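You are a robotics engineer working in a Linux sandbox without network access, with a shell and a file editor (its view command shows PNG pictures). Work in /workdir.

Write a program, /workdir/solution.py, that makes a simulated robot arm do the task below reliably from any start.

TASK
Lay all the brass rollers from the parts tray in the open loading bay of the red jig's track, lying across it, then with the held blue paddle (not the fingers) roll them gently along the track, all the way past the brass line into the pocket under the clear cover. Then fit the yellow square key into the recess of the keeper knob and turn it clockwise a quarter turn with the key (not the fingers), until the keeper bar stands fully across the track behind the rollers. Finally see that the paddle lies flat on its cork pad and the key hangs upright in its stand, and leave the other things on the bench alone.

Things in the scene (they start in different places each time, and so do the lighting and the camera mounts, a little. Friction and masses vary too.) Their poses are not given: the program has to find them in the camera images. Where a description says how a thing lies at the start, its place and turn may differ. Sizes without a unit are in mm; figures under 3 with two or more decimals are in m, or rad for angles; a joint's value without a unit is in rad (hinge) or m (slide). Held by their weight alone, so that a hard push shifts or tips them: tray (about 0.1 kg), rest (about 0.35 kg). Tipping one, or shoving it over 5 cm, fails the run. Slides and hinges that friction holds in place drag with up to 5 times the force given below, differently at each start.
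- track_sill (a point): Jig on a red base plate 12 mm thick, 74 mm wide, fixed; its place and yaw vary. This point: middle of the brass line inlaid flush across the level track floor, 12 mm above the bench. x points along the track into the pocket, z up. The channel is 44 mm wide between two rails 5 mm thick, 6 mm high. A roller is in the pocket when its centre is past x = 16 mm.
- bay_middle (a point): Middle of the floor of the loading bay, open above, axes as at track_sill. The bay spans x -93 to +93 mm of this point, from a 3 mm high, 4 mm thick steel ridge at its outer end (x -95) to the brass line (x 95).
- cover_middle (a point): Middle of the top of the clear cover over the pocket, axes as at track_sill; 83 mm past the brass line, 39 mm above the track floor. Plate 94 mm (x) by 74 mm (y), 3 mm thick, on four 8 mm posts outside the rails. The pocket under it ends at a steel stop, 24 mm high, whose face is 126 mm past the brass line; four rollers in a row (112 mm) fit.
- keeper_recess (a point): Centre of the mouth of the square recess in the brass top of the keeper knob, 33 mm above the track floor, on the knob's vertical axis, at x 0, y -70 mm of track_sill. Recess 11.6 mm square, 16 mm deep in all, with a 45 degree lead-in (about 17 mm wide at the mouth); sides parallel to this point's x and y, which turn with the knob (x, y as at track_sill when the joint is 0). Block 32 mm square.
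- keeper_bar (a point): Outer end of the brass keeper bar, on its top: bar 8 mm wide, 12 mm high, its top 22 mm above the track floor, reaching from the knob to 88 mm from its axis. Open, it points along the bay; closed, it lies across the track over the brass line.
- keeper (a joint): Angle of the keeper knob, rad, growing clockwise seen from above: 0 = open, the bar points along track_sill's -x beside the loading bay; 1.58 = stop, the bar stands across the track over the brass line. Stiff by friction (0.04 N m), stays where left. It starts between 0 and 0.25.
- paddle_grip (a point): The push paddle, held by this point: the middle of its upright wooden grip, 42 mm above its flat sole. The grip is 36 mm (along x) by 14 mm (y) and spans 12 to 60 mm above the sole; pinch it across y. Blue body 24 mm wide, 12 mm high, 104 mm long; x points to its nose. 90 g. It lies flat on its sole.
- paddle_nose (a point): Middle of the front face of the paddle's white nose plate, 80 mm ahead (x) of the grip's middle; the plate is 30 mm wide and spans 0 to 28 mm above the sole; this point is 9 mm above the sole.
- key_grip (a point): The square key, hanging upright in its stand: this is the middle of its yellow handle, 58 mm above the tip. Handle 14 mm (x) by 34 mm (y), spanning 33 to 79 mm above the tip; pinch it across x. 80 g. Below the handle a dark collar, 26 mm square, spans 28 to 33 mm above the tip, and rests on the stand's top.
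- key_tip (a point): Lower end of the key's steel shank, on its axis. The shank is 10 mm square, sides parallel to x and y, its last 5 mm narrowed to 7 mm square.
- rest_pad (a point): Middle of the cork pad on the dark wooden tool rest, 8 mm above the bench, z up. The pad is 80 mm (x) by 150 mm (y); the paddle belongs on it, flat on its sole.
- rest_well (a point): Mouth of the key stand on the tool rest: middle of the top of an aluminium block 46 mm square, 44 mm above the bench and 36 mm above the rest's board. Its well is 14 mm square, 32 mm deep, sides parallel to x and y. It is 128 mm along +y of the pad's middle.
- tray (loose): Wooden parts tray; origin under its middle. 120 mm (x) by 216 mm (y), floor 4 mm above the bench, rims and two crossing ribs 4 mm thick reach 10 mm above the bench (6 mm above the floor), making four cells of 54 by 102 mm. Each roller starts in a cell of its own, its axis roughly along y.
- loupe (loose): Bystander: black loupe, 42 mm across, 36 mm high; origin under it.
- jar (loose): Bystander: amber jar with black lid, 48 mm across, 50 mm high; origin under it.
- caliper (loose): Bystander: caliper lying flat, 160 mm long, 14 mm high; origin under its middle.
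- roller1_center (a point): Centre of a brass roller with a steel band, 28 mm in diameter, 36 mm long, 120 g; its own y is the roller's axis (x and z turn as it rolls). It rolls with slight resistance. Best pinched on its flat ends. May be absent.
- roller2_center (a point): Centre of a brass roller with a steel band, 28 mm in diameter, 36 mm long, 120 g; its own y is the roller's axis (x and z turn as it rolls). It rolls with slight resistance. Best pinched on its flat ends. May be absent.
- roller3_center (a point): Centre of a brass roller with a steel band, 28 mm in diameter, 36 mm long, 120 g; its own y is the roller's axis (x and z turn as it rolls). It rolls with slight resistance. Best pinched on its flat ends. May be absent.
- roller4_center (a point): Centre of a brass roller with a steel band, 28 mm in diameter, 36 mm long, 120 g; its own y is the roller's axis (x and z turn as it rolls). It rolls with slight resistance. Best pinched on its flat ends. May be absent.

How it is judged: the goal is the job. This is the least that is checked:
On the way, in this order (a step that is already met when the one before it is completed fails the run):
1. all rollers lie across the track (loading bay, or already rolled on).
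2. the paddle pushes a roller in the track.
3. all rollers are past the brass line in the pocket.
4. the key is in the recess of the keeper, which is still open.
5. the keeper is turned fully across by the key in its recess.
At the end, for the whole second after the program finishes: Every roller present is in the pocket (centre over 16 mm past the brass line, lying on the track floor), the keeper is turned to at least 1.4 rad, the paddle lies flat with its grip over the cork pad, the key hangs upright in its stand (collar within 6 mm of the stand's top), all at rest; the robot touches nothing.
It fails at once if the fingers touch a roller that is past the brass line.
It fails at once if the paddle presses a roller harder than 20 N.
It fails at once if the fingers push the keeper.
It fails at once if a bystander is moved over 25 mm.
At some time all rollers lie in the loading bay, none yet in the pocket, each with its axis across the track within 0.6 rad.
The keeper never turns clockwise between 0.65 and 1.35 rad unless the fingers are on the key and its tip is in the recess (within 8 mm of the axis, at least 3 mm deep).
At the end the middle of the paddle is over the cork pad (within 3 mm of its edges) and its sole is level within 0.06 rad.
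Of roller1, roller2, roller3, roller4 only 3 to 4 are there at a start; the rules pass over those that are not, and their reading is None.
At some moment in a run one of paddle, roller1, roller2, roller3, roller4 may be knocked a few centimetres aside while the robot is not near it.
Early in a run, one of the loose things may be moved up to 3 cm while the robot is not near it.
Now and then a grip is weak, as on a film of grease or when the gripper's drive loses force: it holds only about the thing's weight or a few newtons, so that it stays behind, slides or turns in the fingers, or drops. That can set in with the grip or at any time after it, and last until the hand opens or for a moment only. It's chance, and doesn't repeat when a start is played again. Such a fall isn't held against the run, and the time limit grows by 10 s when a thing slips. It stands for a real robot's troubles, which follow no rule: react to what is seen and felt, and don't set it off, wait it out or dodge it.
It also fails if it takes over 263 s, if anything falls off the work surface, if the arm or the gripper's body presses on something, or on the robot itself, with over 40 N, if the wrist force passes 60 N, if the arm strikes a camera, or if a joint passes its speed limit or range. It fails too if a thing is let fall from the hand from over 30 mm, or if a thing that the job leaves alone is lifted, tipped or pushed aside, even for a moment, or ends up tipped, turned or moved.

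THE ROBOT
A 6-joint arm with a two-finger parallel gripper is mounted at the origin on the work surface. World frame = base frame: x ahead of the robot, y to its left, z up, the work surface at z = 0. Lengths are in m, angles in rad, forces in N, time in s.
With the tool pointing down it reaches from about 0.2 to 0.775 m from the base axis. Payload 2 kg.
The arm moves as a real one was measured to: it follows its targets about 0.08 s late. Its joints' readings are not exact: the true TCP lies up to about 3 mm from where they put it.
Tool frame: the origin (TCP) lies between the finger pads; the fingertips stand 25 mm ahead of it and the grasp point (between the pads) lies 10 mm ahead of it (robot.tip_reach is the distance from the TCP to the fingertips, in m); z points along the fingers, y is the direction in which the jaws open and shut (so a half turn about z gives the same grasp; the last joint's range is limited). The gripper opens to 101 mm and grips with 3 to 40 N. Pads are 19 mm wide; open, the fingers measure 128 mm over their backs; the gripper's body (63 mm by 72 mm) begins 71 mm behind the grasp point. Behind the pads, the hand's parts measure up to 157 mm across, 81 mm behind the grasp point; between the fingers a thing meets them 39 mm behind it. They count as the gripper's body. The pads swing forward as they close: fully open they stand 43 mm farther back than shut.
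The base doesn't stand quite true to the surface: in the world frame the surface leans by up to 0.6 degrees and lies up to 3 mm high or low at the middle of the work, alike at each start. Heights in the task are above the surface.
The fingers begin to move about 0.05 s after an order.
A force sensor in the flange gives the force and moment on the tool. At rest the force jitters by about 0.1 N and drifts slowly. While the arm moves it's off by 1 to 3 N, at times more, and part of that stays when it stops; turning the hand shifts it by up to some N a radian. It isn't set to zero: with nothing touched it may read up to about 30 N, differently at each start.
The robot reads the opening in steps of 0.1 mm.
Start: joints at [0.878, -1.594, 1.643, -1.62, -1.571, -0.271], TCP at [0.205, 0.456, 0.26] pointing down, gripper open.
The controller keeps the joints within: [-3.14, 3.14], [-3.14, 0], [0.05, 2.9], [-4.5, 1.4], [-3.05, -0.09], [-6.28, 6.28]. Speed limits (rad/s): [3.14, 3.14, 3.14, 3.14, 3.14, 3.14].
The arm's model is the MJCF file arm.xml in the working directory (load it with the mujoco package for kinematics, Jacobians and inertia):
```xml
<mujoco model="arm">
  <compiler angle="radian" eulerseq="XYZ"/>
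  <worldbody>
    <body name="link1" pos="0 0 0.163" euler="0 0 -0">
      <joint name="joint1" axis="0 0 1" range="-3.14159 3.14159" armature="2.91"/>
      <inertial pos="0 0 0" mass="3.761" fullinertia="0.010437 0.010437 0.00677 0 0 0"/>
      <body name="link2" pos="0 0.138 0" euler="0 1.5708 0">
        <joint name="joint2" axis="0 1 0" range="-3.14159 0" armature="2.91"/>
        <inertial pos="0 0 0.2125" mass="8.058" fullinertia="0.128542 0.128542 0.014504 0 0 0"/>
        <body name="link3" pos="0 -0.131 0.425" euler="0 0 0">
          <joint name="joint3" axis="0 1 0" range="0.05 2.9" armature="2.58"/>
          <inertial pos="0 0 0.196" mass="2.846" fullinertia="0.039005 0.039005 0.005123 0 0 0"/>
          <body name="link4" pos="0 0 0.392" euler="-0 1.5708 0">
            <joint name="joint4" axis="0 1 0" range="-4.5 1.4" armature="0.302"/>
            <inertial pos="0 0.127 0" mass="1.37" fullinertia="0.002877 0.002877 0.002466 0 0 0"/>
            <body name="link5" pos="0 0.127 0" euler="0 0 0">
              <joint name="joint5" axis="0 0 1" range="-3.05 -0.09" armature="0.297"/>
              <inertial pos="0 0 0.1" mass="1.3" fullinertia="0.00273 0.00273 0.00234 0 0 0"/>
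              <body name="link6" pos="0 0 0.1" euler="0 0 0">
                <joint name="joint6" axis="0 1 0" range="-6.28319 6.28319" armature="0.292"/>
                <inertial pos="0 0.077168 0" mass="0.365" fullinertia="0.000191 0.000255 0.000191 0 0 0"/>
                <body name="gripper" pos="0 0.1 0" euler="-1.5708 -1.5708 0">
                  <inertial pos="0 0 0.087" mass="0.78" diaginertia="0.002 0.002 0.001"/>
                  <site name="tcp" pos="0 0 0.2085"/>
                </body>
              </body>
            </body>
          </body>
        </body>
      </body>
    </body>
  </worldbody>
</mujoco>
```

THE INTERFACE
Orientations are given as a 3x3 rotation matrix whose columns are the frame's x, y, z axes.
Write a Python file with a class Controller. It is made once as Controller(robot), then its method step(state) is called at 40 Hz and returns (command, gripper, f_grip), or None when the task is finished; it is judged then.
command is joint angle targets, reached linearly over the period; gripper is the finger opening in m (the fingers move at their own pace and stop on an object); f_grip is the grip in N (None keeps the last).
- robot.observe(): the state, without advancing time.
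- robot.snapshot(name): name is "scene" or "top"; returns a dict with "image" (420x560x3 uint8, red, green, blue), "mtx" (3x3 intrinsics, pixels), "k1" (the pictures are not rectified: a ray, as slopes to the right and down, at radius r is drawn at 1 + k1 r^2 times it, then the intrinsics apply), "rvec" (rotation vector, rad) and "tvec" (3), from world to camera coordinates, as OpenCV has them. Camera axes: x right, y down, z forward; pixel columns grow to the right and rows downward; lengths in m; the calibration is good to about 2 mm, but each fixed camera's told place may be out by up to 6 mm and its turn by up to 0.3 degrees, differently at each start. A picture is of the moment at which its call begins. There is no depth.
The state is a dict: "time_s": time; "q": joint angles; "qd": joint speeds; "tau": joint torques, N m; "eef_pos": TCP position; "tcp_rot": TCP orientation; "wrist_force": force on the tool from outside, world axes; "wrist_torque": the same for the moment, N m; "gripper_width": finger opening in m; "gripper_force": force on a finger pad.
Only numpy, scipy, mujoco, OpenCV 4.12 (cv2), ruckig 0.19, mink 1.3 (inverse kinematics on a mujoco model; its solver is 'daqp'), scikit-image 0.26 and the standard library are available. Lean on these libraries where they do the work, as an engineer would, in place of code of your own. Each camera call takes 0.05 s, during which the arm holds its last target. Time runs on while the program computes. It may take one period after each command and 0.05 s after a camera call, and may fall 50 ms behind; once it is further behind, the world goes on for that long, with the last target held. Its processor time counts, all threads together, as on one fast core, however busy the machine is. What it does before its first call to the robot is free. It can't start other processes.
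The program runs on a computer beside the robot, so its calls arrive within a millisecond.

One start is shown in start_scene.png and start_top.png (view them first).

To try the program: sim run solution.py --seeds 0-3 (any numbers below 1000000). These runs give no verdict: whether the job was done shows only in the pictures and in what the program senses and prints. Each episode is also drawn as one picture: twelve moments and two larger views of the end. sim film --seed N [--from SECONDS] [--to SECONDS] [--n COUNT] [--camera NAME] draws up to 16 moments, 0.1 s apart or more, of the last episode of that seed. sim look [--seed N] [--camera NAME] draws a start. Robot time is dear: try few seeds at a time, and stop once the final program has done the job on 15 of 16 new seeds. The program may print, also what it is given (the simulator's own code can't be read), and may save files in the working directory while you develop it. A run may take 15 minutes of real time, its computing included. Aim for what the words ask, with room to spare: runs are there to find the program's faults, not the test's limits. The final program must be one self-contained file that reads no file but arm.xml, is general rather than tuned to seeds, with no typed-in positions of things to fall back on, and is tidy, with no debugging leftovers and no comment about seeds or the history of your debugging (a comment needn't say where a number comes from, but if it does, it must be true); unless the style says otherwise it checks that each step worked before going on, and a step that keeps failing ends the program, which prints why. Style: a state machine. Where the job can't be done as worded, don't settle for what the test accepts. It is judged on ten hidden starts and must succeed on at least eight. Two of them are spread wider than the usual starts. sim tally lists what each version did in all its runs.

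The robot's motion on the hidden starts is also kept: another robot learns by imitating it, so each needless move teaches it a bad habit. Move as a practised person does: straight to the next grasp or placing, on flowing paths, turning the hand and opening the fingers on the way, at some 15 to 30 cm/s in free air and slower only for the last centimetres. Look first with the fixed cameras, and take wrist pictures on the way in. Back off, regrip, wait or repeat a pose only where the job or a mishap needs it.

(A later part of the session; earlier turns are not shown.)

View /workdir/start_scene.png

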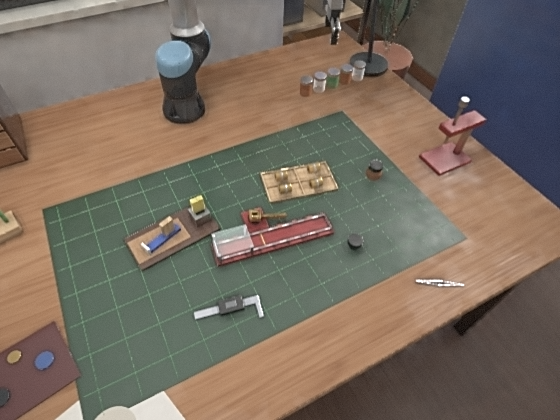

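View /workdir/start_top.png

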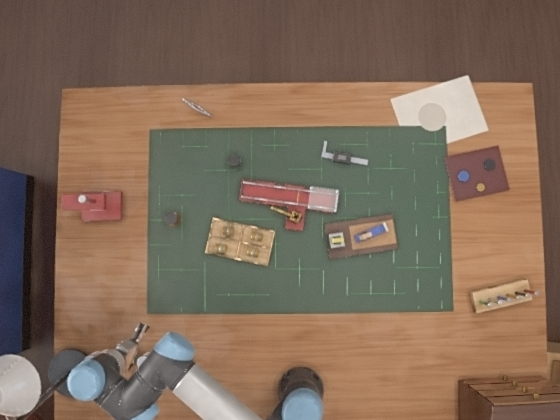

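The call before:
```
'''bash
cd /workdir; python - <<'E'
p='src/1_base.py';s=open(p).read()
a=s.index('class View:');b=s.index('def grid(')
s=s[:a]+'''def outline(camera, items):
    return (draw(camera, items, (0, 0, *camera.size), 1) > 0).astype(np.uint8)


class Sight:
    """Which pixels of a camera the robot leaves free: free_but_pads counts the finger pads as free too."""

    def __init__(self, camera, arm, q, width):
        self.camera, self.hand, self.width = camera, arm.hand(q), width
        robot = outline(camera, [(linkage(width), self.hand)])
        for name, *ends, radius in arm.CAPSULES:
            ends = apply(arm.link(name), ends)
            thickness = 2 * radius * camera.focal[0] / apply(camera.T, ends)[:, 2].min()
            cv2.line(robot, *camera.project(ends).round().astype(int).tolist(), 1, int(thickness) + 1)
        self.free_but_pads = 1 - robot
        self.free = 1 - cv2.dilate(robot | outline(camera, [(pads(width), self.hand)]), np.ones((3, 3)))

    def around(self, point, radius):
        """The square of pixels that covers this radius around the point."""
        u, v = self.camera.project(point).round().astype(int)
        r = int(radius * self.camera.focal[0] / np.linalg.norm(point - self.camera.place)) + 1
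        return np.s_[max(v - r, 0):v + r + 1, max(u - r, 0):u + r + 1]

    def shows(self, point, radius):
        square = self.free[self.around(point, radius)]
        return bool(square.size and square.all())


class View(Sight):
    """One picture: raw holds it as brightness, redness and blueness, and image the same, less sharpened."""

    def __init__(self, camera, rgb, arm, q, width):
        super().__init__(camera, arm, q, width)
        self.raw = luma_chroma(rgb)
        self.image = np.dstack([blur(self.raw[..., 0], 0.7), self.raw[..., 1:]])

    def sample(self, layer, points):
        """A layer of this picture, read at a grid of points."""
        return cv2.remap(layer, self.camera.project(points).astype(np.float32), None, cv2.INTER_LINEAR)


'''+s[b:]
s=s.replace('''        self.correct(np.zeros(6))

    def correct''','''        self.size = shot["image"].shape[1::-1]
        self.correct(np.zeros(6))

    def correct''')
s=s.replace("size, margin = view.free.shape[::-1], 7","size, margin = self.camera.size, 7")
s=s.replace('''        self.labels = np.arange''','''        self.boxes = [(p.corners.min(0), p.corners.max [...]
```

        now, before = (view.sample(view.image, points) for view in (top, first))
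        change = np.linalg.norm(now[..., 1:] - before[..., 1:], axis=-1)
        hue = np.arctan2(-now[..., 2], now[..., 1])
        brass = (change > 7) & (now[..., 2] < -10) & (hue > 0.7) & (hue < 1.5) & (top.sample(allowed, points) > 0)
        brass = cv2.morphologyEx(np.uint8(brass), cv2.MORPH_CLOSE, np.ones((3, 3)))
        _, labels, stats, _ = cv2.connectedComponentsWithStats(cv2.morphologyEx(brass, cv2.MORPH_OPEN, np.ones((4, 4))))
        areas = stats[:, cv2.CC_STAT_AREA] * 9
        found = []
        for k in [k for k in np.argsort(-areas) if 330 < areas[k] < 2000][:most]:
            x, y, _ = point = points[labels == k].mean(0)
            floor, views = self.floor_at(point), self.showing(pose(*point), [(0, 0, 0)], 0.015) or [top]
            guesses = [pose(x, y, floor + RADIUS, yaw) for yaw in np.arange(4) * np.pi / 4]
            guesses.append(pose(x, y, floor + 0.018) @ rigid((np.pi / 2, 0, 0)))
            T, _ = max((fit_flat(views, ROLLER, T, FROM_NEAR + (0,)) for T in guesses), key=lambda r: r[1])
            found.append(self.loose_roller(T))
        return found

    def read_loose(self, everywhere=False):
        """Updates the rollers outside the track. Those that the top view doesn't show are remembered."""
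        top, wanted = self.views["top"], self.count - len(self.track)
        remembered, self.loose = self.loose, self.rollers_in_tray(wanted) if wanted > 0 else []
        for roller in remembered:
            roller.sure = self.unchanged(roller)
            is_new = all(apart(roller.T, other.T) > 0.02 for other in self.loose)
            if is_new and len(self.loose) < wanted and (roller.sure or not top.shows(roller.T[:3, 3], 0.025)):
                self.loose.append(roller)
        if everywhere and self.missing() > 0:
            self.loose += self.stray_rollers(self.missing())

    def missing(self):
        return self.count - len(self.track) - len(self.loose)

    def roller_poses(self):
        return [self.jig @ T for T in self.track] + [roller.T for roller in self.loose]

    # -- the paddle and the key

    def key_seats(self):
        """The key's poses in its stand and in the recess."""
        return self.rest @ WELL, self.knob() @ MOUTH @ pose(z=-RECESS_DEPTH)

    def key_in(self, seat):
        return np.linalg.norm(self.key[:3, 3] - seat[:3, 3]) < 0.008 and self.key[2, 2] > 0.98

    def key_home(self):
        return self.key_in(self.key_seats()[0])

    def paddle_home(self):
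        corners = apply(inverse(self.rest) @ self.paddle, PADDLE.corners)
        return self.paddle[2, 2] > 0.99 and np.all(np.abs(corners[:, :2]) < (0.042, 0.077))

    def locate(self, kind):
        """Brings the paddle's or the key's pose up to date. Returns False if these pictures don't show it."""
        T = getattr(self, kind.name)
        views = self.showing(T, [(0, 0, 0)] if kind is THE_KEY else [(0.03, 0, -0.03), (0.07, 0, -0.03)], 0.012)
        if views and kind is THE_PADDLE:
            T, _ = fit_flat(views, PADDLE, T, FROM_NEAR)
        if not views or min(likeness(view, kind, T) for view in views) < 0.8:
            T = self.search(kind, list(self.views.values()))
        if T is not None:
            setattr(self, kind.name, T)
        return T is not None

    def patch(self, view, kind):
        """The pixels of the largest patch of the thing's colour on the bench, unless the robot hides part of it."""
        coloured = np.uint8(kind.tint(view.image[..., 1], view.image[..., 2]) > 0.5) & view.free
        _, labels, stats, centres = cv2.connectedComponentsWithStats(coloured)
        for k in 1 + np.argsort(-stats[1:, cv2.CC_STAT_AREA]):
            x, y, _ = view.camera.point_at(centres[k], 0.04)
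            if 0.18 < x < 0.88 and abs(y) < 0.53 and stats[k, cv2.CC_STAT_AREA] > 12:
                whole = view.free[cv2.dilate(np.uint8(labels == k), np.ones((5, 5))) > 0].all()
                return np.argwhere(labels == k)[:, ::-1] if whole else None
        return None

    def search(self, kind, views, upright=False):
        """Looks for the paddle or the key anywhere, in each of the ways it can lie. Returns its pose or None."""
        patches = [(view, self.patch(view, kind)) for view in views]
        patches = [(view, pixels) for view, pixels in patches if pixels is not None]
        if not patches:
            return None
        views, (view, pixels) = [view for view, _ in patches], patches[0]
        if kind is THE_KEY:
            seats = [seat @ pose(yaw=turn) for seat in self.key_seats() for turn in (0, np.pi / 2)]
            seat = max(seats, key=lambda T: sum(likeness(v, kind, T) for v in views))
            if min(likeness(v, kind, seat) for v in views) > 0.7:
                return seat
            middle, lies = (0, 0, -0.002), [(rigid((0, np.pi / 2 + 0.13, 0)), 0.010), (rigid((np.pi / 2, 0, 0)), 0.017)]
        else:
            middle, lies = (0.035, 0, -0.036), [(pose(), SOLE)]
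            lies += [] if upright else [(rigid((side * np.pi / 2, 0, 0)), 0.012) for side in (1, -1)]
        points = np.array([view.camera.point_at(pixel, 0.018) for pixel in pixels])
        centre = points.mean(0)
        axis = np.linalg.svd(points - centre, full_matrices=False)[2][0]
        fits = []
        for lie, height in lies:
            for turn in np.arange(0, 2 * np.pi, np.pi / 4 if kind is THE_KEY else np.pi):
                T = pose(yaw=np.arctan2(axis[1], axis[0]) + turn) @ lie
                T[:3, 3] = np.r_[(centre - apply(T, middle))[:2], self.floor_at(centre) + height]
                fits.append(fit_flat(views, kind.shape, T, FROM_FAR if kind is THE_PADDLE else FROM_NEAR))
        fits.sort(key=lambda r: -r[1])
        T = fits[0][0]
        if len(views) == 2:
            free, explained = max((fit_free(views, kind.shape, T) for T, _ in fits[:2]), key=lambda r: r[1])
            T = free if explained > 1.05 * fits[0][1] else T
        return T if min(likeness(v, kind, T) for v in views) > 0.7 else None

    def in_hand(self, kind, grasp):
        """The held thing's pose in the hand as the scene camera sees it: grasp, unless it has slid or swung."""
        view = self.views["scene"]
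        pad = -tip_reach(view.width) + 0.012

        def slipped(dx, dz, swing):
            return rigid((0, swing, 0), (0, 0, pad)) @ pose(dx, 0, dz - pad) @ grasp

        def agreement(slip):
            return likeness(view, kind, view.hand @ slipped(*slip))

        swings = np.arange(-1.2, 1.21, 0.15) if kind is THE_PADDLE else (0,)
        start = np.zeros(3)
        if agreement(start) < 0.85:
            slip = max(((0, dz, swing) for dz in np.arange(0, -0.031, -0.005) for swing in swings), key=agreement)
            start = np.array(slip) if agreement(slip) > agreement(start) + 0.08 else start
        free = np.array([1, 1, 1] if kind is THE_PADDLE else [0, 1, 0])
        if kind is THE_KEY and not start.any():
            return grasp
        p, _ = fit([view], lambda p: [(kind.shape, view.hand @ slipped(*start + p * free)), (pads(view.width), view.hand)],
                   (1.5 * MM, 1.5 * MM, 0.03), FROM_NEAR, mask=lambda v: v.free_but_pads)
        seen = slipped(*start + p * free)
        moved = np.linalg.norm(apply(seen, kind.shape.corners) - apply(grasp, kind.shape.corners), axis=1).max()
        return seen if moved > 0.003 else grasp

    # -- room to move

    def height_near(self, points, held):
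        """The height of the tallest thing near any of these points; the cover and the jar count everywhere."""
        height = 0.051
        for kind in (THE_KEY, THE_PADDLE):
            corners = apply(getattr(self, kind.name), kind.shape.corners)
            corners = corners[corners[:, 2] > height]
            if kind is not held and len(corners):
                if np.linalg.norm(points[:, None, :2] - corners[:, :2], axis=-1).min() < 0.035:
                    height = corners[:, 2].max()
        return height

    def clearance(self, points, thing):
        """How near the points come to the bench or to anything on it but the thing at this pose."""
        items = [(JIG, self.jig), (KEEPER, self.knob()), (REST, self.rest), (TRAY, self.tray), (KEY, self.key),
                 (PADDLE, self.paddle)] + [(ROLLER, T) for T in self.roller_poses()]
        least = points[:, 2].min()
        for shape, T in items:
            if np.abs(T - thing).max() > 0.002:
                local = apply(inverse(T), points)
                for low, high in shape.boxes:
                    outside = np.maximum(low - local, local - high)
                    gap = np.linalg.norm(np.maximum(outside, 0), axis=1) + np.minimum(outside.max(1), 0)
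                    least = min(least, gap.min() - 0.002 * (shape is KEEPER))
        return least


E
python - <<'E'
p='/workdir/src/3_ctrl.py';s=open(p).read()
s=s[:s.index('# ---------------------------------------------------------------- the job')]
s=s.replace("CRUISE, BRISK, ACCELERATION = 0.29, 0.16, 0.9","CRUISE, BRISK, CAREFUL, ACCELERATION = 0.29, 0.16, 0.04, 0.9")
s+='''# ---------------------------------------------------------------- the job

class Mishap(Exception):
    """A step went wrong in a way that can be put right."""


class WeakGrip(Mishap):
    """The grip gave way while the thing was still over the place it was taken from."""


@dataclass
class Grasp:
    """A way to pinch the thing at T."""
    kind: Kind
    T: np.ndarray
    hand: np.ndarray
    width: float
    opening: float
    proper: bool    # whether the thing can be used as it will be held, or must be set down and taken again
    roomy: bool


class Controller:
    """The state machine. A state is a generator that yields once for each period and returns the next state."""

    MOST_MISHAPS, MOST_VISITS = 4, 10  # for any one state

    def __init__(self, robot):
        self.robot, self.arm = robot, Arm()
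        self.scene = Scene(self.arm)
        self.script = self.run()
        self.state = self.q = self.target = self.force = self.usual_force = self.width = None
        self.opening, self.grip_force = 0.1, 20
        self.held = None        # the Grasp in use
        self.in_hand = None     # the held thing's pose in the hand
        self.firm = None        # the opening and the pad force when the grip was made
        self.lift_off = 0.0     # how far the hand must rise before it may move sideways
        self.back_off = []      # points to pass before it rises
        self.wanted = None      # where to look for something that is lost, and what
        self.tail_up = False    # whether the paddle must come in over something behind the bay
        self.interrupted = None

    def step(self, state):
        self.state = state
        self.force, self.width = np.asarray(state["wrist_force"]), state["gripper_width"]
        if self.q is None:
            self.q, self.usual_force = np.array(state["q"]), self.force
            self.target = hand_values(self.arm.hand(self.q), 0)
        self.usual_force = self.usual_force + 0.1 * (self.force - self.usual_force)
        try:
            next(self.script)
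            q = self.arm.solve(self.q, hand_pose(self.target))
            if q is None or np.abs(q - self.q).max() > 2.9 * DT:
                raise Failure("the arm can't follow the path")
        except StopIteration:
            return None
        except Failure as failure:
            self.say(f"stopped: {failure}")
            return None
        self.q = q
        return q, self.opening, self.grip_force

    def run(self):
        visits, mishaps, state = Counter(), Counter(), self.first_look
        while state:
            name = state.__name__
            visits[name] += 1
            if visits[name] > self.MOST_VISITS:
                raise Failure(f"{name} doesn't get the job any further")
            try:
                state = yield from state()
            except Mishap as mishap:
                self.say(f"{name}: {mishap}")
                mishaps[name] += 1
                if mishaps[name] > self.MOST_MISHAPS:
                    raise Failure(f"{name} keeps failing: {mishap}") from None
                self.interrupted = state
                state = self.regrip if isinstance(mishap, WeakGrip) else self.recover
        self.say(f"done: {self.scene.count} rollers are in the pocket, the keeper is closed and the tools are back")

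    def say(self, text):
        print(f"[{self.state['time_s']:6.1f} s] {text}")

    # -- sensing

    def look(self):
        shots = {name: self.robot.snapshot(name) for name in ("top", "scene")}
        state = self.robot.observe()
        self.scene.update(shots, state["q"], state["gripper_width"])

    def actual(self):
        return hand_values(self.arm.hand(self.state["q"]), self.target[3])

    def wrench(self):
        return np.r_[self.force, self.state["wrist_torque"]]

    def zero_wrench(self):
        """Holds still for a moment and returns the mean force and moment."""
        readings = []
        for _ in range(3):
            yield
            readings.append(self.wrench())
        return np.mean(readings, axis=0)

    def force_on_key(self, zero):
        """The force on the key's tip. Its level part is worked out from the moments, which are steadier."""
        wrench = self.wrench() - zero
        hand = hand_pose(self.target)
        x, y, z = apply(hand @ self.in_hand, (0, 0, -0.055)) - apply(hand, (0, 0, 0.25))
        return np.array([(wrench[4] + x * wrench[2]) / z, (y * wrench[2] - wrench[3]) / z, wrench[2]])

    def check_held(self):
        if not self.held:
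            return
        width, force = self.firm
        if self.width < width - 0.004:
            raise Mishap(f"the {self.held.kind.name} slipped out of the fingers")
        offset = self.target - self.held.hand
        if self.state["gripper_force"] < 0.55 * force and np.abs(offset[:2]).max() < 0.002 and offset[2] < 0.025:
            if abs(offset[3]) < 0.05:
                raise WeakGrip(f"the grip on the {self.held.kind.name} gave way")

    # -- moving

    def wait(self, seconds):
        for _ in range(round(seconds / DT)):
            yield

    def move(self, points, speeds, opening=None, open_from=0, touch=8.0):
        """Follows a path. Returns False if it was cut short because the hand met something."""
        start_force, pace = self.force, np.zeros(5)
        for h, leg in timed_path([self.target, *points], speeds):
            try:
                self.check_held()
            except Mishap:
                for share in (0.75, 0.5, 0.25):
                    self.target = self.target + share * pace
                    yield
                raise
            limit = touch if speeds[leg] < BRISK else 14.0
            if np.linalg.norm(self.force - self.usual_force) > limit or np.linalg.norm(self.force - start_force) > 22:
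                self.target = self.actual() - pace
                yield from self.wait(0.15)
                return False
            if opening is not None and leg >= open_from:
                self.opening = opening
            self.target, pace = h, h - self.target
            yield
        yield from self.wait(0.05)
        return True

    def hang(self, h):
        """The fingertips and the corners of the held thing, from the TCP, with the hand turned as in h."""
        points = [(x, y, -tip_reach(0.014)) for x in (-0.01, 0.01) for y in (-0.03, 0, 0.03)]
        if self.held:
            points = np.vstack([points, apply(self.in_hand, self.held.kind.shape.corners)])
        return apply(hand_pose(np.r_[0, 0, 0, h[3:]]), points)

    def travel(self, goal, straight=0.0, slow=0.0, speed=CAREFUL, opening=None):
        """Rises, crosses over everything in between and comes down on the goal: the last stretch straight, the very
        last slowly. Returns False if the hand met something on its way straight down."""
        if self.arm.solve(self.q, hand_pose(goal)) is None:
            raise Failure("the place is out of reach")
        first, out, self.back_off, self.lift_off = self.back_off, self.lift_off, [], 0.0
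        start = first[-1] if first else self.target
        swept = np.vstack([self.hang(h) + np.r_[h[:2], 0] for h in np.linspace(start, goal, 12)])
        level = self.scene.height_near(swept, self.held and self.held.kind) + 0.02 - swept[:, 2].min()
        level = max(level, goal[2] + straight + 0.012)
        if start[2] > level + 0.03 and not out:
            route = [raised(goal, level + 0.03 - goal[2])]
        else:
            level = max(level, start[2] + out + 0.012)
            route = [raised(start, out), raised(start, level - start[2]), raised(goal, level - goal[2])]
        points = [*first, *route, raised(goal, straight), raised(goal, slow), goal]
        speeds = [0.06] * len(first) + [BRISK, CRUISE, CRUISE][-len(route):] + [CRUISE, BRISK, speed]
        if (yield from self.move(points, speeds, opening, len(first) + (len(route) > 1))):
            return True
        if np.linalg.norm((self.target - goal)[:2]) > 0.003 or self.target[2] > goal[2] + straight:
            raise Mishap("the hand met something on its way")
        return False

    # -- holding

    def plan_grasp(self, kind, T):
        """The most ordinary way to pinch the thing at T that leaves the hand room."""
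        up = np.array([0, 0, 1.0])
        if kind is not A_ROLLER:
            axis = kind.axis if abs(T[2, kind.axis]) < 0.7 else 1 - kind.axis
            upright = axis == kind.axis and T[2, 2] > 0.93
            ways = [(T, axis, T[:3, 2] + (0 if upright else up), upright)]
            gaps = (0.026, 0.014)
        elif abs(T[2, 1]) > 0.7:
            turned = [pose(*T[:3, 3], yaw) @ rigid((np.pi / 2, 0, 0)) for yaw in np.arange(8) * np.pi / 4]
            ways, gaps = [(U, 0, U[:3, 2] + up, False) for U in turned], (0.018,)
        else:
            ways = [(T @ rigid((0, lean, 0)), 1, up + np.tan(lean) * T[:3, 0], True) for lean in (0, 0.45, -0.45)]
            ways, gaps = ways + [(T, 0, up, False)], (0.018, 0.010)
        options = []
        for U, axis, back, proper in ways:
            width = kind.widths[axis]
            yaw = self.target[3] + wrap(heading(U, axis) - np.pi / 2 - self.target[3], np.pi)
            yaw -= np.pi * np.sign(yaw) * (abs(yaw) > 3.6)
            pitch = np.arctan2(back[0] * np.cos(yaw) + back[1] * np.sin(yaw), back[2])
            back = hand_pose(np.r_[0, 0, 0, yaw, pitch])[:3, 2]
            depth = min(kind.depth, (U[2, 3] - self.scene.floor_at(U[:3, 3]) - 0.003 - 0.0095 * abs(np.sin(pitch))) / back[2])
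            for shallower in (0, 0.004):
                h = np.r_[U[:3, 3] + back * (tip_reach(width) - depth + shallower), yaw, pitch]
                if self.arm.solve(self.q, hand_pose(h)) is None:
                    continue
                for gap in gaps:
                    points = apply(hand_pose(h), np.vstack([hand_points(width + gap), hand_points(width)]))
                    room = self.scene.clearance(points, T)
                    grasp = Grasp(kind, U, h, width, width + gap, proper, proper and not options and room > 0.002)
                    if room > 0.0015:
                        return grasp
                    options.append((room, grasp))
        room, grasp = max(options, key=lambda option: option[0], default=(-1, None))
        if room < -0.004:
            raise Failure(f"the fingers can't get at the {kind.name}")
        return grasp

    def rise_over(self, grasp):
        """How far the hand must rise from the grasp for the fingertips to clear the thing."""
        top = apply(grasp.T, grasp.kind.shape.corners)[:, 2].max()
        return top + 0.003 - apply(hand_pose(grasp.hand), hand_points(grasp.width))[:, 2].min()

    def carrying(self, T, symmetry=2 * np.pi, yaw=None):
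        """Hand values that bring the held thing to T, or to T turned by a multiple of symmetry, with the hand's yaw
        as near as may be to this one."""
        yaw = self.target[3] if yaw is None else yaw
        options = [hand_values(nudged(T, 0, 0, turn) @ inverse(self.in_hand), yaw)
                   for turn in np.arange(0, 6.2, symmetry)]
        options.sort(key=lambda h: abs(h[3] - yaw))
        return next((h for h in options if self.arm.solve(self.q, hand_pose(h)) is not None), options[0])

    def reach_for(self, grasp):
        straight = self.rise_over(grasp)
        slow, speed = (min(straight, 0.018), 0.05) if grasp.roomy else (straight + 0.02, 0.03)
        if not (yield from self.travel(grasp.hand, max(straight, slow), slow, speed, grasp.opening)):
            raise Mishap(f"the fingers met something beside the {grasp.kind.name}")

    def close_on(self, grasp):
        """Closes the fingers, and looks at the track meanwhile."""
        self.opening, self.grip_force = 0.0, grasp.kind.force
        yield from self.wait(0.125)
        self.look()
        self.scene.read_track()
        before = None
        for _ in range(40):
            yield
            if before is not None and abs(self.width - before) < 0.0002:
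                break
            before = self.width
        self.lift_off = self.rise_over(grasp)
        if abs(self.width - grasp.width) > 0.003:
            self.opening, self.wanted = grasp.opening, (grasp.T[:3, 3], grasp.kind)
            yield from self.wait(0.3)
            raise Mishap(f"the fingers closed to {before / MM:.0f} mm, not on the {grasp.kind.name}")
        self.held, self.firm = grasp, (self.width, self.state["gripper_force"])
        self.in_hand = inverse(hand_pose(grasp.hand)) @ grasp.T
        self.lift_off = 0.031 if grasp.kind is THE_KEY else 0.012

    def let_go(self, gap):
        """Opens the fingers by gap, and looks at the bench meanwhile. Returns the thing's pose."""
        T, kind = hand_pose(self.target) @ self.in_hand, self.held.kind
        self.lift_off = self.rise_over(Grasp(kind, T, self.target, self.held.width, 0, True, True))
        self.opening, self.held = self.firm[0] + gap, None
        if kind is not A_ROLLER:
            setattr(self.scene, kind.name, T)
        yield from self.wait(0.125)
        self.look()
        yield
        return T

    def check_grip(self):
        """Looks at the held tool and takes note of how it sits. Returns how far it has swung."""
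        self.look()
        seen = self.scene.in_hand(self.held.kind, self.in_hand)
        change = seen @ inverse(self.in_hand)
        if seen is not self.in_hand:
            self.say(f"the {self.held.kind.name} has moved in the fingers")
        self.in_hand = seen
        return abs(np.arctan2(change[0, 2], change[2, 2]))

    def press_in(self, floor):
        """Lowers the key to this height of the hand, giving way to side forces. Returns how far it stops short."""
        zero = yield from self.zero_wrench()
        lowest, stuck = self.target[2], 0.0
        while self.target[2] > floor and stuck < 1.0:
            self.check_held()
            force = self.force_on_key(zero)
            side = np.clip(deadband(force[:2], 0.4) * 0.001, -0.008, 0.008)
            down = 0.02 * np.clip(1 - deadband(force[2], 2.5) / 6, -0.5, 1)
            self.target = self.target + np.r_[side, -down, 0, 0] * DT
            lowest, stuck = (self.target[2], 0.0) if self.target[2] < lowest - 0.0005 else (lowest, stuck + DT)
            yield
        return max(self.target[2] - floor, 0.0)

    def feel_in(self, mouth, depth, enough):
        """Puts the key this deep into the hole at these hand values, feeling around if it lands beside it."""
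        for dx, dy in ((0, 0), (4, 0), (-4, 0), (0, 4), (0, -4), (8, 0), (-8, 0)):
            above = mouth + np.r_[apply(pose(yaw=mouth[3]), (dx * MM, dy * MM, 0.002)), 0, 0]
            if dx or dy:
                yield from self.move([raised(self.target, above[2] - self.target[2]), above], [0.06] * 2, touch=20)
            elif np.abs(above - self.target).max() > 0.0005:
                yield from self.move([above], [0.08])
            if depth - (yield from self.press_in(mouth[2] - depth)) > enough:
                return
        raise Mishap("the key won't go in")

    # -- states

    def choose(self):
        """The state that the job needs next."""
        scene = self.scene
        if scene.missing() > 0 or (scene.loose and not any(roller.sure for roller in scene.loose)):
            self.wanted = (scene.tray[:3, 3] if scene.loose else scene.jig[:3, 3], A_ROLLER)
            return self.survey
        if scene.loose or scene.crooked():
            return self.pick_roller
        if not scene.pocketed():
            return self.pick_key if scene.keeper > 0.35 else self.pick_paddle
        if not scene.paddle_home():
            return self.pick_paddle
        if scene.keeper < 1.45 or not scene.key_home():
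            return self.pick_key
        return self.final_check

    def first_look(self):
        self.look()
        self.scene.discover()
        yield
        return self.first_approach

    def next_roller(self):
        scene = self.scene
        poses = [scene.jig @ T for T in scene.crooked()] or [roller.T for roller in scene.loose if roller.sure]
        return min(poses, key=lambda T: apart(T, scene.jig @ pose(-0.09)))

    def first_approach(self):
        """Stops above the first roller to see the wrist near the work, which trues the cameras for the grasp."""
        grasp = self.plan_grasp(A_ROLLER, self.next_roller())
        yield from self.travel(raised(grasp.hand, 0.06), opening=grasp.opening)
        self.look()
        self.scene.calibrate()
        self.scene.read_loose()
        return self.choose()

    def pick_roller(self):
        scene, T = self.scene, self.next_roller()
        grasp = self.plan_grasp(A_ROLLER, T)
        if np.abs((grasp.hand - self.target)[:2]).max() < 0.012 and grasp.roomy and not self.lift_off:
            if not (yield from self.move([raised(grasp.hand, 0.025), raised(grasp.hand, 0.018), grasp.hand],
                                         [BRISK, BRISK, 0.05], grasp.opening)):
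                raise Mishap("the fingers met something beside the roller")
        else:
            yield from self.reach_for(grasp)
        scene.loose = [roller for roller in scene.loose if roller.T is not T]
        scene.track = [U for U in scene.track if apart(scene.jig @ U, T) > 0.01]
        yield from self.close_on(grasp)
        if len(scene.cap_sightings) < 6:
            scene.calibrate()
        return self.lay_roller if grasp.proper else self.turn_roller_over

    def lay_roller(self):
        scene = self.scene
        slot = pose(scene.free_slot(), 0, RADIUS)
        goal = self.carrying(scene.jig @ slot @ pose(z=0.0003), np.pi)
        landed = not (yield from self.travel(goal, 0.028, 0.012, 0.04))
        if landed:
            self.say(f"the roller touched down {(self.target - goal)[2] / MM:.0f} mm early")
        yield from self.let_go(0.010)
        scene.track.append(slot)
        scene.calibrate()
        scene.read_loose()
        return self.choose()

    def turn_roller_over(self):
        """Lays a roller that couldn't be pinched on its ends in a free cell of the tray."""
        scene = self.scene
        cells = [scene.tray @ pose(x, y, 0.005 + RADIUS) for x in (-0.029, 0.029) for y in (-0.053, 0.053)]
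        cell = max(cells, key=lambda T: min([apart(T, roller.T) for roller in scene.loose] + [0.1]))
        yield from self.travel(self.carrying(cell, np.pi), 0.03, 0.03, 0.03)
        yield from self.let_go(0.010)
        self.wanted = (cell[:3, 3], A_ROLLER)
        return self.survey

    def pick_paddle(self):
        scene = self.scene
        if not scene.locate(THE_PADDLE):
            self.wanted = (scene.paddle[:3, 3], THE_PADDLE)
            return self.survey
        grasp = self.plan_grasp(THE_PADDLE, scene.paddle.copy())
        yield from self.reach_for(grasp)
        yield from self.close_on(grasp)
        scene.calibrate()
        if scene.missing() > 0 or scene.crooked():
            yield from self.let_go(0.02)
            return self.choose()
        if not grasp.proper or scene.pocketed():
            return self.return_paddle
        self.tail_up = scene.blocked_behind_bay(self.push_start() - 0.11)
        return self.push

    def push_start(self):
        return min(T[0, 3] for T in self.scene.track) - RADIUS - 0.009

    def push(self):
        """Rolls the row into the pocket, with the paddle's sole just clear of the ridge."""
        scene = self.scene

        def nose_at(x, tilt=0.0):
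            return self.carrying(scene.jig @ rigid((0, tilt, 0), (x, 0, 0.0055)) @ pose(-NOSE, 0, SOLE))

        tilt = 0.4 * self.tail_up
        start = self.push_start() - 0.02 * np.sin(tilt)
        yield from self.travel(raised(nose_at(start, tilt), 0.045))
        swing = self.check_grip()
        places = scene.track_places("scene")
        if swing > 0.2 or self.in_hand[2, 3] < self.held_height() - 0.012:
            return self.return_paddle
        if places is not None and len(places):
            start = min(start, places.min() - RADIUS - 0.005)
        end = min(0.126 - 2 * RADIUS * scene.count - 0.002, 0.033)
        route = [raised(nose_at(start, tilt), 0.03), raised(nose_at(start, tilt), 0.01), nose_at(start, tilt)]
        if not (yield from self.move(route, [BRISK, 0.1, 0.05])):
            raise Mishap("the paddle came down on something")
        route = [nose_at(max(start, -0.12), 0.7 * tilt), nose_at(max(start, -0.07))] * self.tail_up
        route += [nose_at(max(start, end - 0.012)), nose_at(end)]
        yield from self.move(route, [0.07] * (len(route) - 1) + [0.02], touch=5)
        self.back_off = [self.target - np.r_[0.01 * scene.jig[:3, 0], 0, 0]]
        self.lift_off = 0.025
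        return self.return_paddle

    def held_height(self):
        return self.held.kind.depth - tip_reach(self.held.width)

    def return_paddle(self):
        scene = self.scene

        def on_pad():
            places = [scene.rest @ pose(0, 0, SOLE + 0.0003, yaw) @ pose(-0.025) for yaw in (np.pi / 2, -np.pi / 2)]
            return min((self.carrying(T) for T in places), key=lambda h: abs(h[3] - self.target[3]))

        yield from self.travel(raised(on_pad(), 0.035))
        self.check_grip()
        goal = on_pad()
        yield from self.move([raised(goal, 0.02), raised(goal, 0.008), goal], [BRISK, 0.1, 0.03], touch=6)
        yield from self.let_go(0.02)
        scene.paddle = pose(*scene.paddle[:2, 3], 0.008 + SOLE, heading(scene.paddle))
        if not scene.read_track():
            self.wanted = (scene.jig[:3, 3], A_ROLLER)
            return self.survey
        return self.choose()

    def keeper_goal(self):
        return KEEPER_STOP if self.scene.pocketed() else 0.0

    def pick_key(self):
        scene = self.scene
        if scene.key_home():
            scene.follow_rest()
        if not scene.locate(THE_KEY):
            self.wanted = (scene.key[:3, 3], THE_KEY)
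            return self.survey
        well, recess = scene.key_seats()
        in_recess = scene.key_in(recess)
        if in_recess or scene.key_home():
            seat = recess if in_recess else well
            scene.key = seat @ pose(yaw=np.pi / 2 * round((heading(scene.key) - heading(seat)) / (np.pi / 2)))
        grasp = self.plan_grasp(THE_KEY, scene.key.copy())
        yield from self.reach_for(grasp)
        yield from self.close_on(grasp)
        if not grasp.proper or abs(scene.keeper - self.keeper_goal()) < (0.13 if scene.pocketed() else 0.35):
            return self.return_key
        return self.turn_key if in_recess else self.insert_key

    def insert_key(self):
        scene = self.scene
        # The hand winds back on its way, so that the turn leaves it as it was.
        yaw = self.target[3] + self.keeper_goal() - scene.keeper
        yield from self.travel(raised(self.carrying(scene.knob() @ MOUTH, np.pi / 2, yaw), 0.03))
        self.check_grip()
        scene.calibrate()
        places = scene.track_places("scene")
        if self.keeper_goal() and places is not None and len(places) and places.min() < 0.012:
            self.say("a roller has come back out of the pocket")
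            return self.return_key
        yield from self.feel_in(self.carrying(scene.knob() @ MOUTH, np.pi / 2), RECESS_DEPTH - 0.0015, 0.0115)
        return self.turn_key

    def turn_key(self):
        """Turns the key about its own axis, giving way to side forces, until the keeper's stop is felt."""
        scene, goal = self.scene, self.keeper_goal()
        sense, due = np.sign(goal - scene.keeper), abs(goal - scene.keeper) + 0.17  # with the key's play
        zero = yield from self.zero_wrench()
        angle, rate, drag = 0.0, 0.0, 0.0
        while angle < due + 0.2 and self.width < self.firm[0] + 0.004:
            self.check_held()
            torque = sense * (self.wrench() - zero)[5]
            if torque > (0.5 if angle < due - 0.2 else min(drag + 0.12, 0.5)):
                break
            if angle < due - 0.2:
                drag += 0.15 * (torque - drag)
            rate = min(rate + 4 * DT, 1.2, 0.3 + 4 * max(due - 0.05 - angle, 0))
            angle += rate * DT
            side = np.clip(deadband(self.force_on_key(zero)[:2], 1.0) * 0.001, -0.008, 0.008) * DT
            key = nudged(hand_pose(self.target) @ self.in_hand, *side, -sense * rate * DT)
            self.target = hand_values(key @ inverse(self.in_hand), self.target[3])
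            yield
        yield from self.move([self.target + (0, 0, 0, 0.15 * sense, 0)], [0.1], touch=20)
        self.look()
        scene.keeper = goal
        scene.read_keeper([scene.views["scene"]])
        if abs(scene.keeper - goal) > 0.13:
            raise WeakGrip(f"the keeper stopped at {scene.keeper:.2f} rad")
        self.lift_off = RECESS_DEPTH + 0.004
        return self.return_key

    def return_key(self):
        scene = self.scene
        mouth = self.carrying(scene.rest @ WELL @ pose(z=WELL_DEPTH), np.pi / 2)
        if self.held.proper:
            yield from self.travel(raised(mouth, 0.002), 0.026, 0.026, 0.06)
        else:
            yield from self.travel(raised(mouth, 0.03))
        yield from self.feel_in(mouth, WELL_DEPTH - 0.0005, 0.009)
        yield from self.let_go(0.026)
        well = scene.rest @ WELL
        scene.key = well @ pose(yaw=np.pi / 2 * round((heading(scene.key) - heading(well)) / (np.pi / 2)))
        scene.read_track()
        scene.read_keeper()
        return self.choose()

    def final_check(self):
        """Lifts the hand clear and sees that everything is as it should be."""
        scene = self.scene
        if self.lift_off:
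            yield from self.move([raised(self.target, self.lift_off + 0.035)], [BRISK])
            self.lift_off = 0.0
        self.look()
        scene.read_keeper()
        for kind in (THE_PADDLE, THE_KEY):
            if not scene.locate(kind):
                self.wanted = (getattr(scene, kind.name)[:3, 3], kind)
                return self.survey
        if not scene.read_track():
            self.wanted = (scene.jig[:3, 3], A_ROLLER)
            return self.survey
        state = self.choose()
        return None if state == self.final_check else state

    # -- states that put things right

    def regrip(self):
        """Lets the thing down where it is and takes it afresh."""
        grasp, in_recess = self.held, self.interrupted == self.turn_key
        if in_recess:
            grasp.hand = self.target
            grasp.T = hand_pose(self.target) @ self.in_hand
        self.held = None
        yield from self.move([grasp.hand], [CAREFUL], touch=5)
        self.opening = grasp.width + 0.012
        yield from self.wait(0.3)
        yield from self.move([grasp.hand], [CAREFUL])
        yield from self.close_on(grasp)
        return self.interrupted

    def recover(self):
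        """After a bump, backs off and tries again; after a loss, goes to look for the thing."""
        yield from self.wait(0.3)
        grasp, self.held, self.back_off = self.held, None, []
        if grasp and self.width > 0.005:
            yield from self.move([raised(self.target, 0.03)], [0.08], touch=20)
            self.held = grasp
            if grasp.kind is A_ROLLER:
                return self.interrupted
            self.check_grip()
            return self.return_paddle if self.interrupted == self.push else self.interrupted
        kind = grasp.kind if grasp else {self.pick_paddle: THE_PADDLE, self.pick_key: THE_KEY}.get(self.interrupted, A_ROLLER)
        self.wanted = (np.r_[self.target[:2], 0.02], kind)
        self.lift_off = 0.04 if self.target[2] < 0.1 else 0.01
        return self.survey

    def vantage(self, point, radius):
        """The nearest place for the hand from which it hides nothing around the point from either camera."""
        places = [np.r_[x, y, 0.15, self.target[3], 0] for x in np.arange(0.28, 0.7, 0.08) for y in np.arange(-0.4, 0.41, 0.08)]
        places.sort(key=lambda h: np.linalg.norm((h - self.target)[:2]))
        for h in places:
            q = self.arm.solve(self.q, hand_pose(h))
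            if q is not None and all(Sight(camera, self.arm, q, 0.05).shows(point, radius)
                                     for camera in self.scene.cameras.values()):
                return h
        return np.r_[0.25, 0.3 * np.sign(self.target[1]), 0.2, self.target[3], 0]

    def survey(self):
        """Steps aside, no further than needed, to find what is wanted."""
        scene, (point, kind) = self.scene, self.wanted
        for attempt in range(4):
            place = self.vantage(point, 0.06) if attempt == 0 else \\
                np.r_[0.25, 0.33 * np.sign(self.target[1]) * (-1 if attempt == 2 else 1), 0.2, self.target[3], 0]
            yield from self.travel(place, opening=0.05)
            self.look()
            scene.read_keeper()
            scene.read_track()
            found = {tool: scene.locate(tool) for tool in (THE_PADDLE, THE_KEY) if tool is kind or attempt}
            scene.read_loose()
            if scene.missing() > 0:
                scene.follow_tray()
                scene.read_loose(everywhere=True)
            if found.get(kind, True) and scene.missing() <= 0 and all(r.sure for r in scene.loose[:1]):
                return self.choose()
        raise Failure(f"the {kind.name} is nowhere to be seen")
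'''
open(p,'w').write(s)
p='/workdir/src/2_scene.py';s=open(p).read()
s=s.replace('''    def follow_rest(self):''','''    def follow_tray(self):
        """Takes note if the tray has been shifted."""
        self.tray, _ = fit_flat(list(self.views.values()), TRAY, self.tray, (6, 6) + FROM_FAR)

    def follow_rest(self):''')
open(p,'w').write(s)
E
cat > dev/logger.py <<'E'


import pickle as _pk, time as _tm
_Base = Controller
class Controller(_Base):
    def __init__(s, robot):
        super().__init__(robot); s._log=[]; s._n=0; s._id=_tm.time_ns(); s.current=''; s._f=open('data/log_%d.pkl'%s._id,'wb')
        np.set_printoptions(precision=2,suppress=True,linewidth=170)
        upd=s.scene.update
        def update(shots,q,w):
            s._put('look',dict(t=s.state['time_s'],cur=s._where(),q=q,w=w,shots=shots,held=s.held and s.held.kind.name,grasp=s.in_hand,bel=s._bel())); upd(shots,q,w)
        s.scene.update=update
    def _bel(s):
        S=s.scene; return dict({k:getattr(S,k) for k in 'jig rest tray paddle key keeper track count calibration'.split()},loose=[r.T for r in S.loose])
    def _put(s,k,v): _pk.dump((k,v),s._f); s._f.flush()
    def _where(s):
        import sys
        f=s.script.gi_frame; return f.f_locals.get('name','') if f else 'end'
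    def say(s,t):
        s._put('say',(s.state['time_s'],t)); super().say(t)
    def press_in(s,floor):
        a=s.target.copy(); t=s.state['time_s']; r=yield from super().press_in(floor); print('   press_in short %.1f shift'%(r*1e3),(s.target-a)[:2]*1e3,'%.1f s'%(s.state['time_s']-t)); s._a=a; return r
    def turn_key(s):
        r=yield from super().turn_key(); print('   turned, keeper %.2f shift'%s.scene.keeper,(s.target-s._a)[:2]*1e3); return r
    def step(s,st):
        if not s._n: print('id',s._id)
        s._n+=1
        r=super().step(st); w=s._where()
        if w!=s.current: s._log.append('%s@%.0f'%(w,st['time_s'])); s.current=w
        s._put('tick',(st,s.target.copy(),s.opening,w))
        if r is None:
            s._put('end',s._bel()); S=s.scene; print(' '.join(s._log).replace('_roller','R')); print('   end: keeper %.2f track'%S.keeper,[round(T[0,3]*1e3) for T in S.track],'paddle',(inverse(S.rest)@S.paddle)[:3,3]*1e3)
        return r
E
cat > dev/util2.py <<'E'
from util import *
def logs(): return sorted(glob.glob('/workdir/data/log_*'))
def read(f):
    if isinstance(f,int): f=logs()[f] if abs(f)<1e6 else '/workdir/data/log_%d.pkl'%f
    R=dict(look=[],tick=[],say=[],end=[]);h=open(f,'rb')
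    while True:
        try:k,v=pickle.load(h)
        except Exception:break
        R[k].append(v)
    R['log']=R['tick'];return R
def scene_at(R,i,after=True):
    "scene with the pictures of look i and the beliefs held just before it (or after it)"
    S=Scene(ARM);L=R['look'][0];S.update(L['shots'],L['q'],L['w']);S.first_views=dict(S.views)
    L=R['look'][i];b=(R['look'][i+1]['bel'] if i+1<len(R['look']) else (R['end'] or [L['bel']])[0]) if after else L['bel']
    for k,v in b.items(): setattr(S,k,v)
    for c,x in zip(S.cameras.values(),S.calibration[:12].reshape(2,6)):c.correct(x)
    S.update(L['shots'],L['q'],L['w']);S.loose=[S.loose_roller(T) for T in b['loose']];return S
def rgb(R,i,n): return R['look'][i]['shots'][n]['image']
E
sed -i 's/S.loose\b/S.loose/' dev/util2.py
cat > dev/t7.py <<'E'
from util import *
D=caps();N=[3,4,4,3,4,4,3,4,4,4,3,4,4,3,4,3,4,3,3,3,3,3,4,3]
for d,n in zip(D,N):
    S=Scene(ARM);t=time.time()
    S.update({n:d[n][0] for n in ('top','scene')},d['st']['q'],.1)
    try:S.discover()
    except Failure as e: print(e)
    t=time.time()-t;k=S.keeper;S.read_keeper([S.views['scene']])
    print(round(t,2),S.count==n,round(k,2),round(S.keeper,2),np.array([likeness(v,K,getattr(S,K.name)) for K in (THE_PADDLE,THE_KEY) for v in S.views.values()]),S.track_places('top'),S.track_places('scene'),S.blocked_behind_bay(-.275),S.paddle_home(),round(heading(S.paddle),2))
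E
sh dev/build.sh; dev/py dev/t7.py
```

```text
1.21 True 0.02 0.02 [0.91 0.94 0.97 0.96] [] [] False True -1.5
1.18 True 0.09 0.09 [0.9  0.83 0.97 0.79] [] [] False True -1.71
1.18 True 0.11 0.11 [0.86 0.85 0.89 0.91] [] [] False True -1.58
1.15 True 0.06 0.06 [0.86 0.8  0.94 0.89] [] [] False True -1.73
1.16 True 0.06 0.05 [0.87 0.78 0.91 0.86] [] [] False True -1.72
1.16 True 0.18 0.17 [0.89 0.9  0.94 0.94] [] [] False False -1.84
1.15 True 0.05 0.04 [0.9  0.81 0.92 0.79] [] [] False True -1.52
1.17 True 0.1 0.09 [0.86 0.84 0.91 0.77] [] [] False True -1.48
1.18 True 0.01 0.0 [0.86 0.8  0.96 0.9 ] [] [] False True -1.88
1.18 True 0.07 0.04 [0.83 0.83 0.89 0.8 ] [] [] False True -1.88
1.14 True 0.17 0.17 [0.87 0.81 0.93 0.84] [] [] False True -1.76
1.14 True 0.15 0.15 [0.9  0.9  0.96 0.98] [] [] False True -1.77
1.17 True 0.06 0.06 [0.87 0.91 0.97 0.96] [] [] True True -1.6
1.13 True 0.17 0.09 [0.89 0.9  0.92 0.95] [] [] False True -1.74
1.13 True 0.16 0.15 [0.91 0.91 0.92 0.97] [] [] False True -1.73
1.18 True 0.09 0.09 [0.91 0.93 0.96 0.97] [] [] False True -1.55
1.19 True 0.19 0.18 [0.93 0.92 0.92 0.94] [] [] False True -1.45
1.17 True 0.13 0.13 [0.83 0.82 0.94 0.81] [] [] False True -1.44
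1.16 True 0.2 0.18 [0.92 0.93 0.96 0.97] [] [] False True -1.6
1.16 True 0.05 0.07 [0.84 0.88 0.93 0.86] [] [] False True -1.52
1.18 False 0.04 0.05 [0.87 0.85 0.85 0.76] [] [] False True -1.47
1.16 True 0.01 0.0 [0.83 0.83 0.89 0.72] [] [] True True -1.58
1.18 True 0.15 0.14 [0.89 0.85 0.9  0.74] [] [] False True -1.49
1.17 True 0.11 0.11 [0.89 0.8  0.92 0.73] [] [] False True -1.61
```

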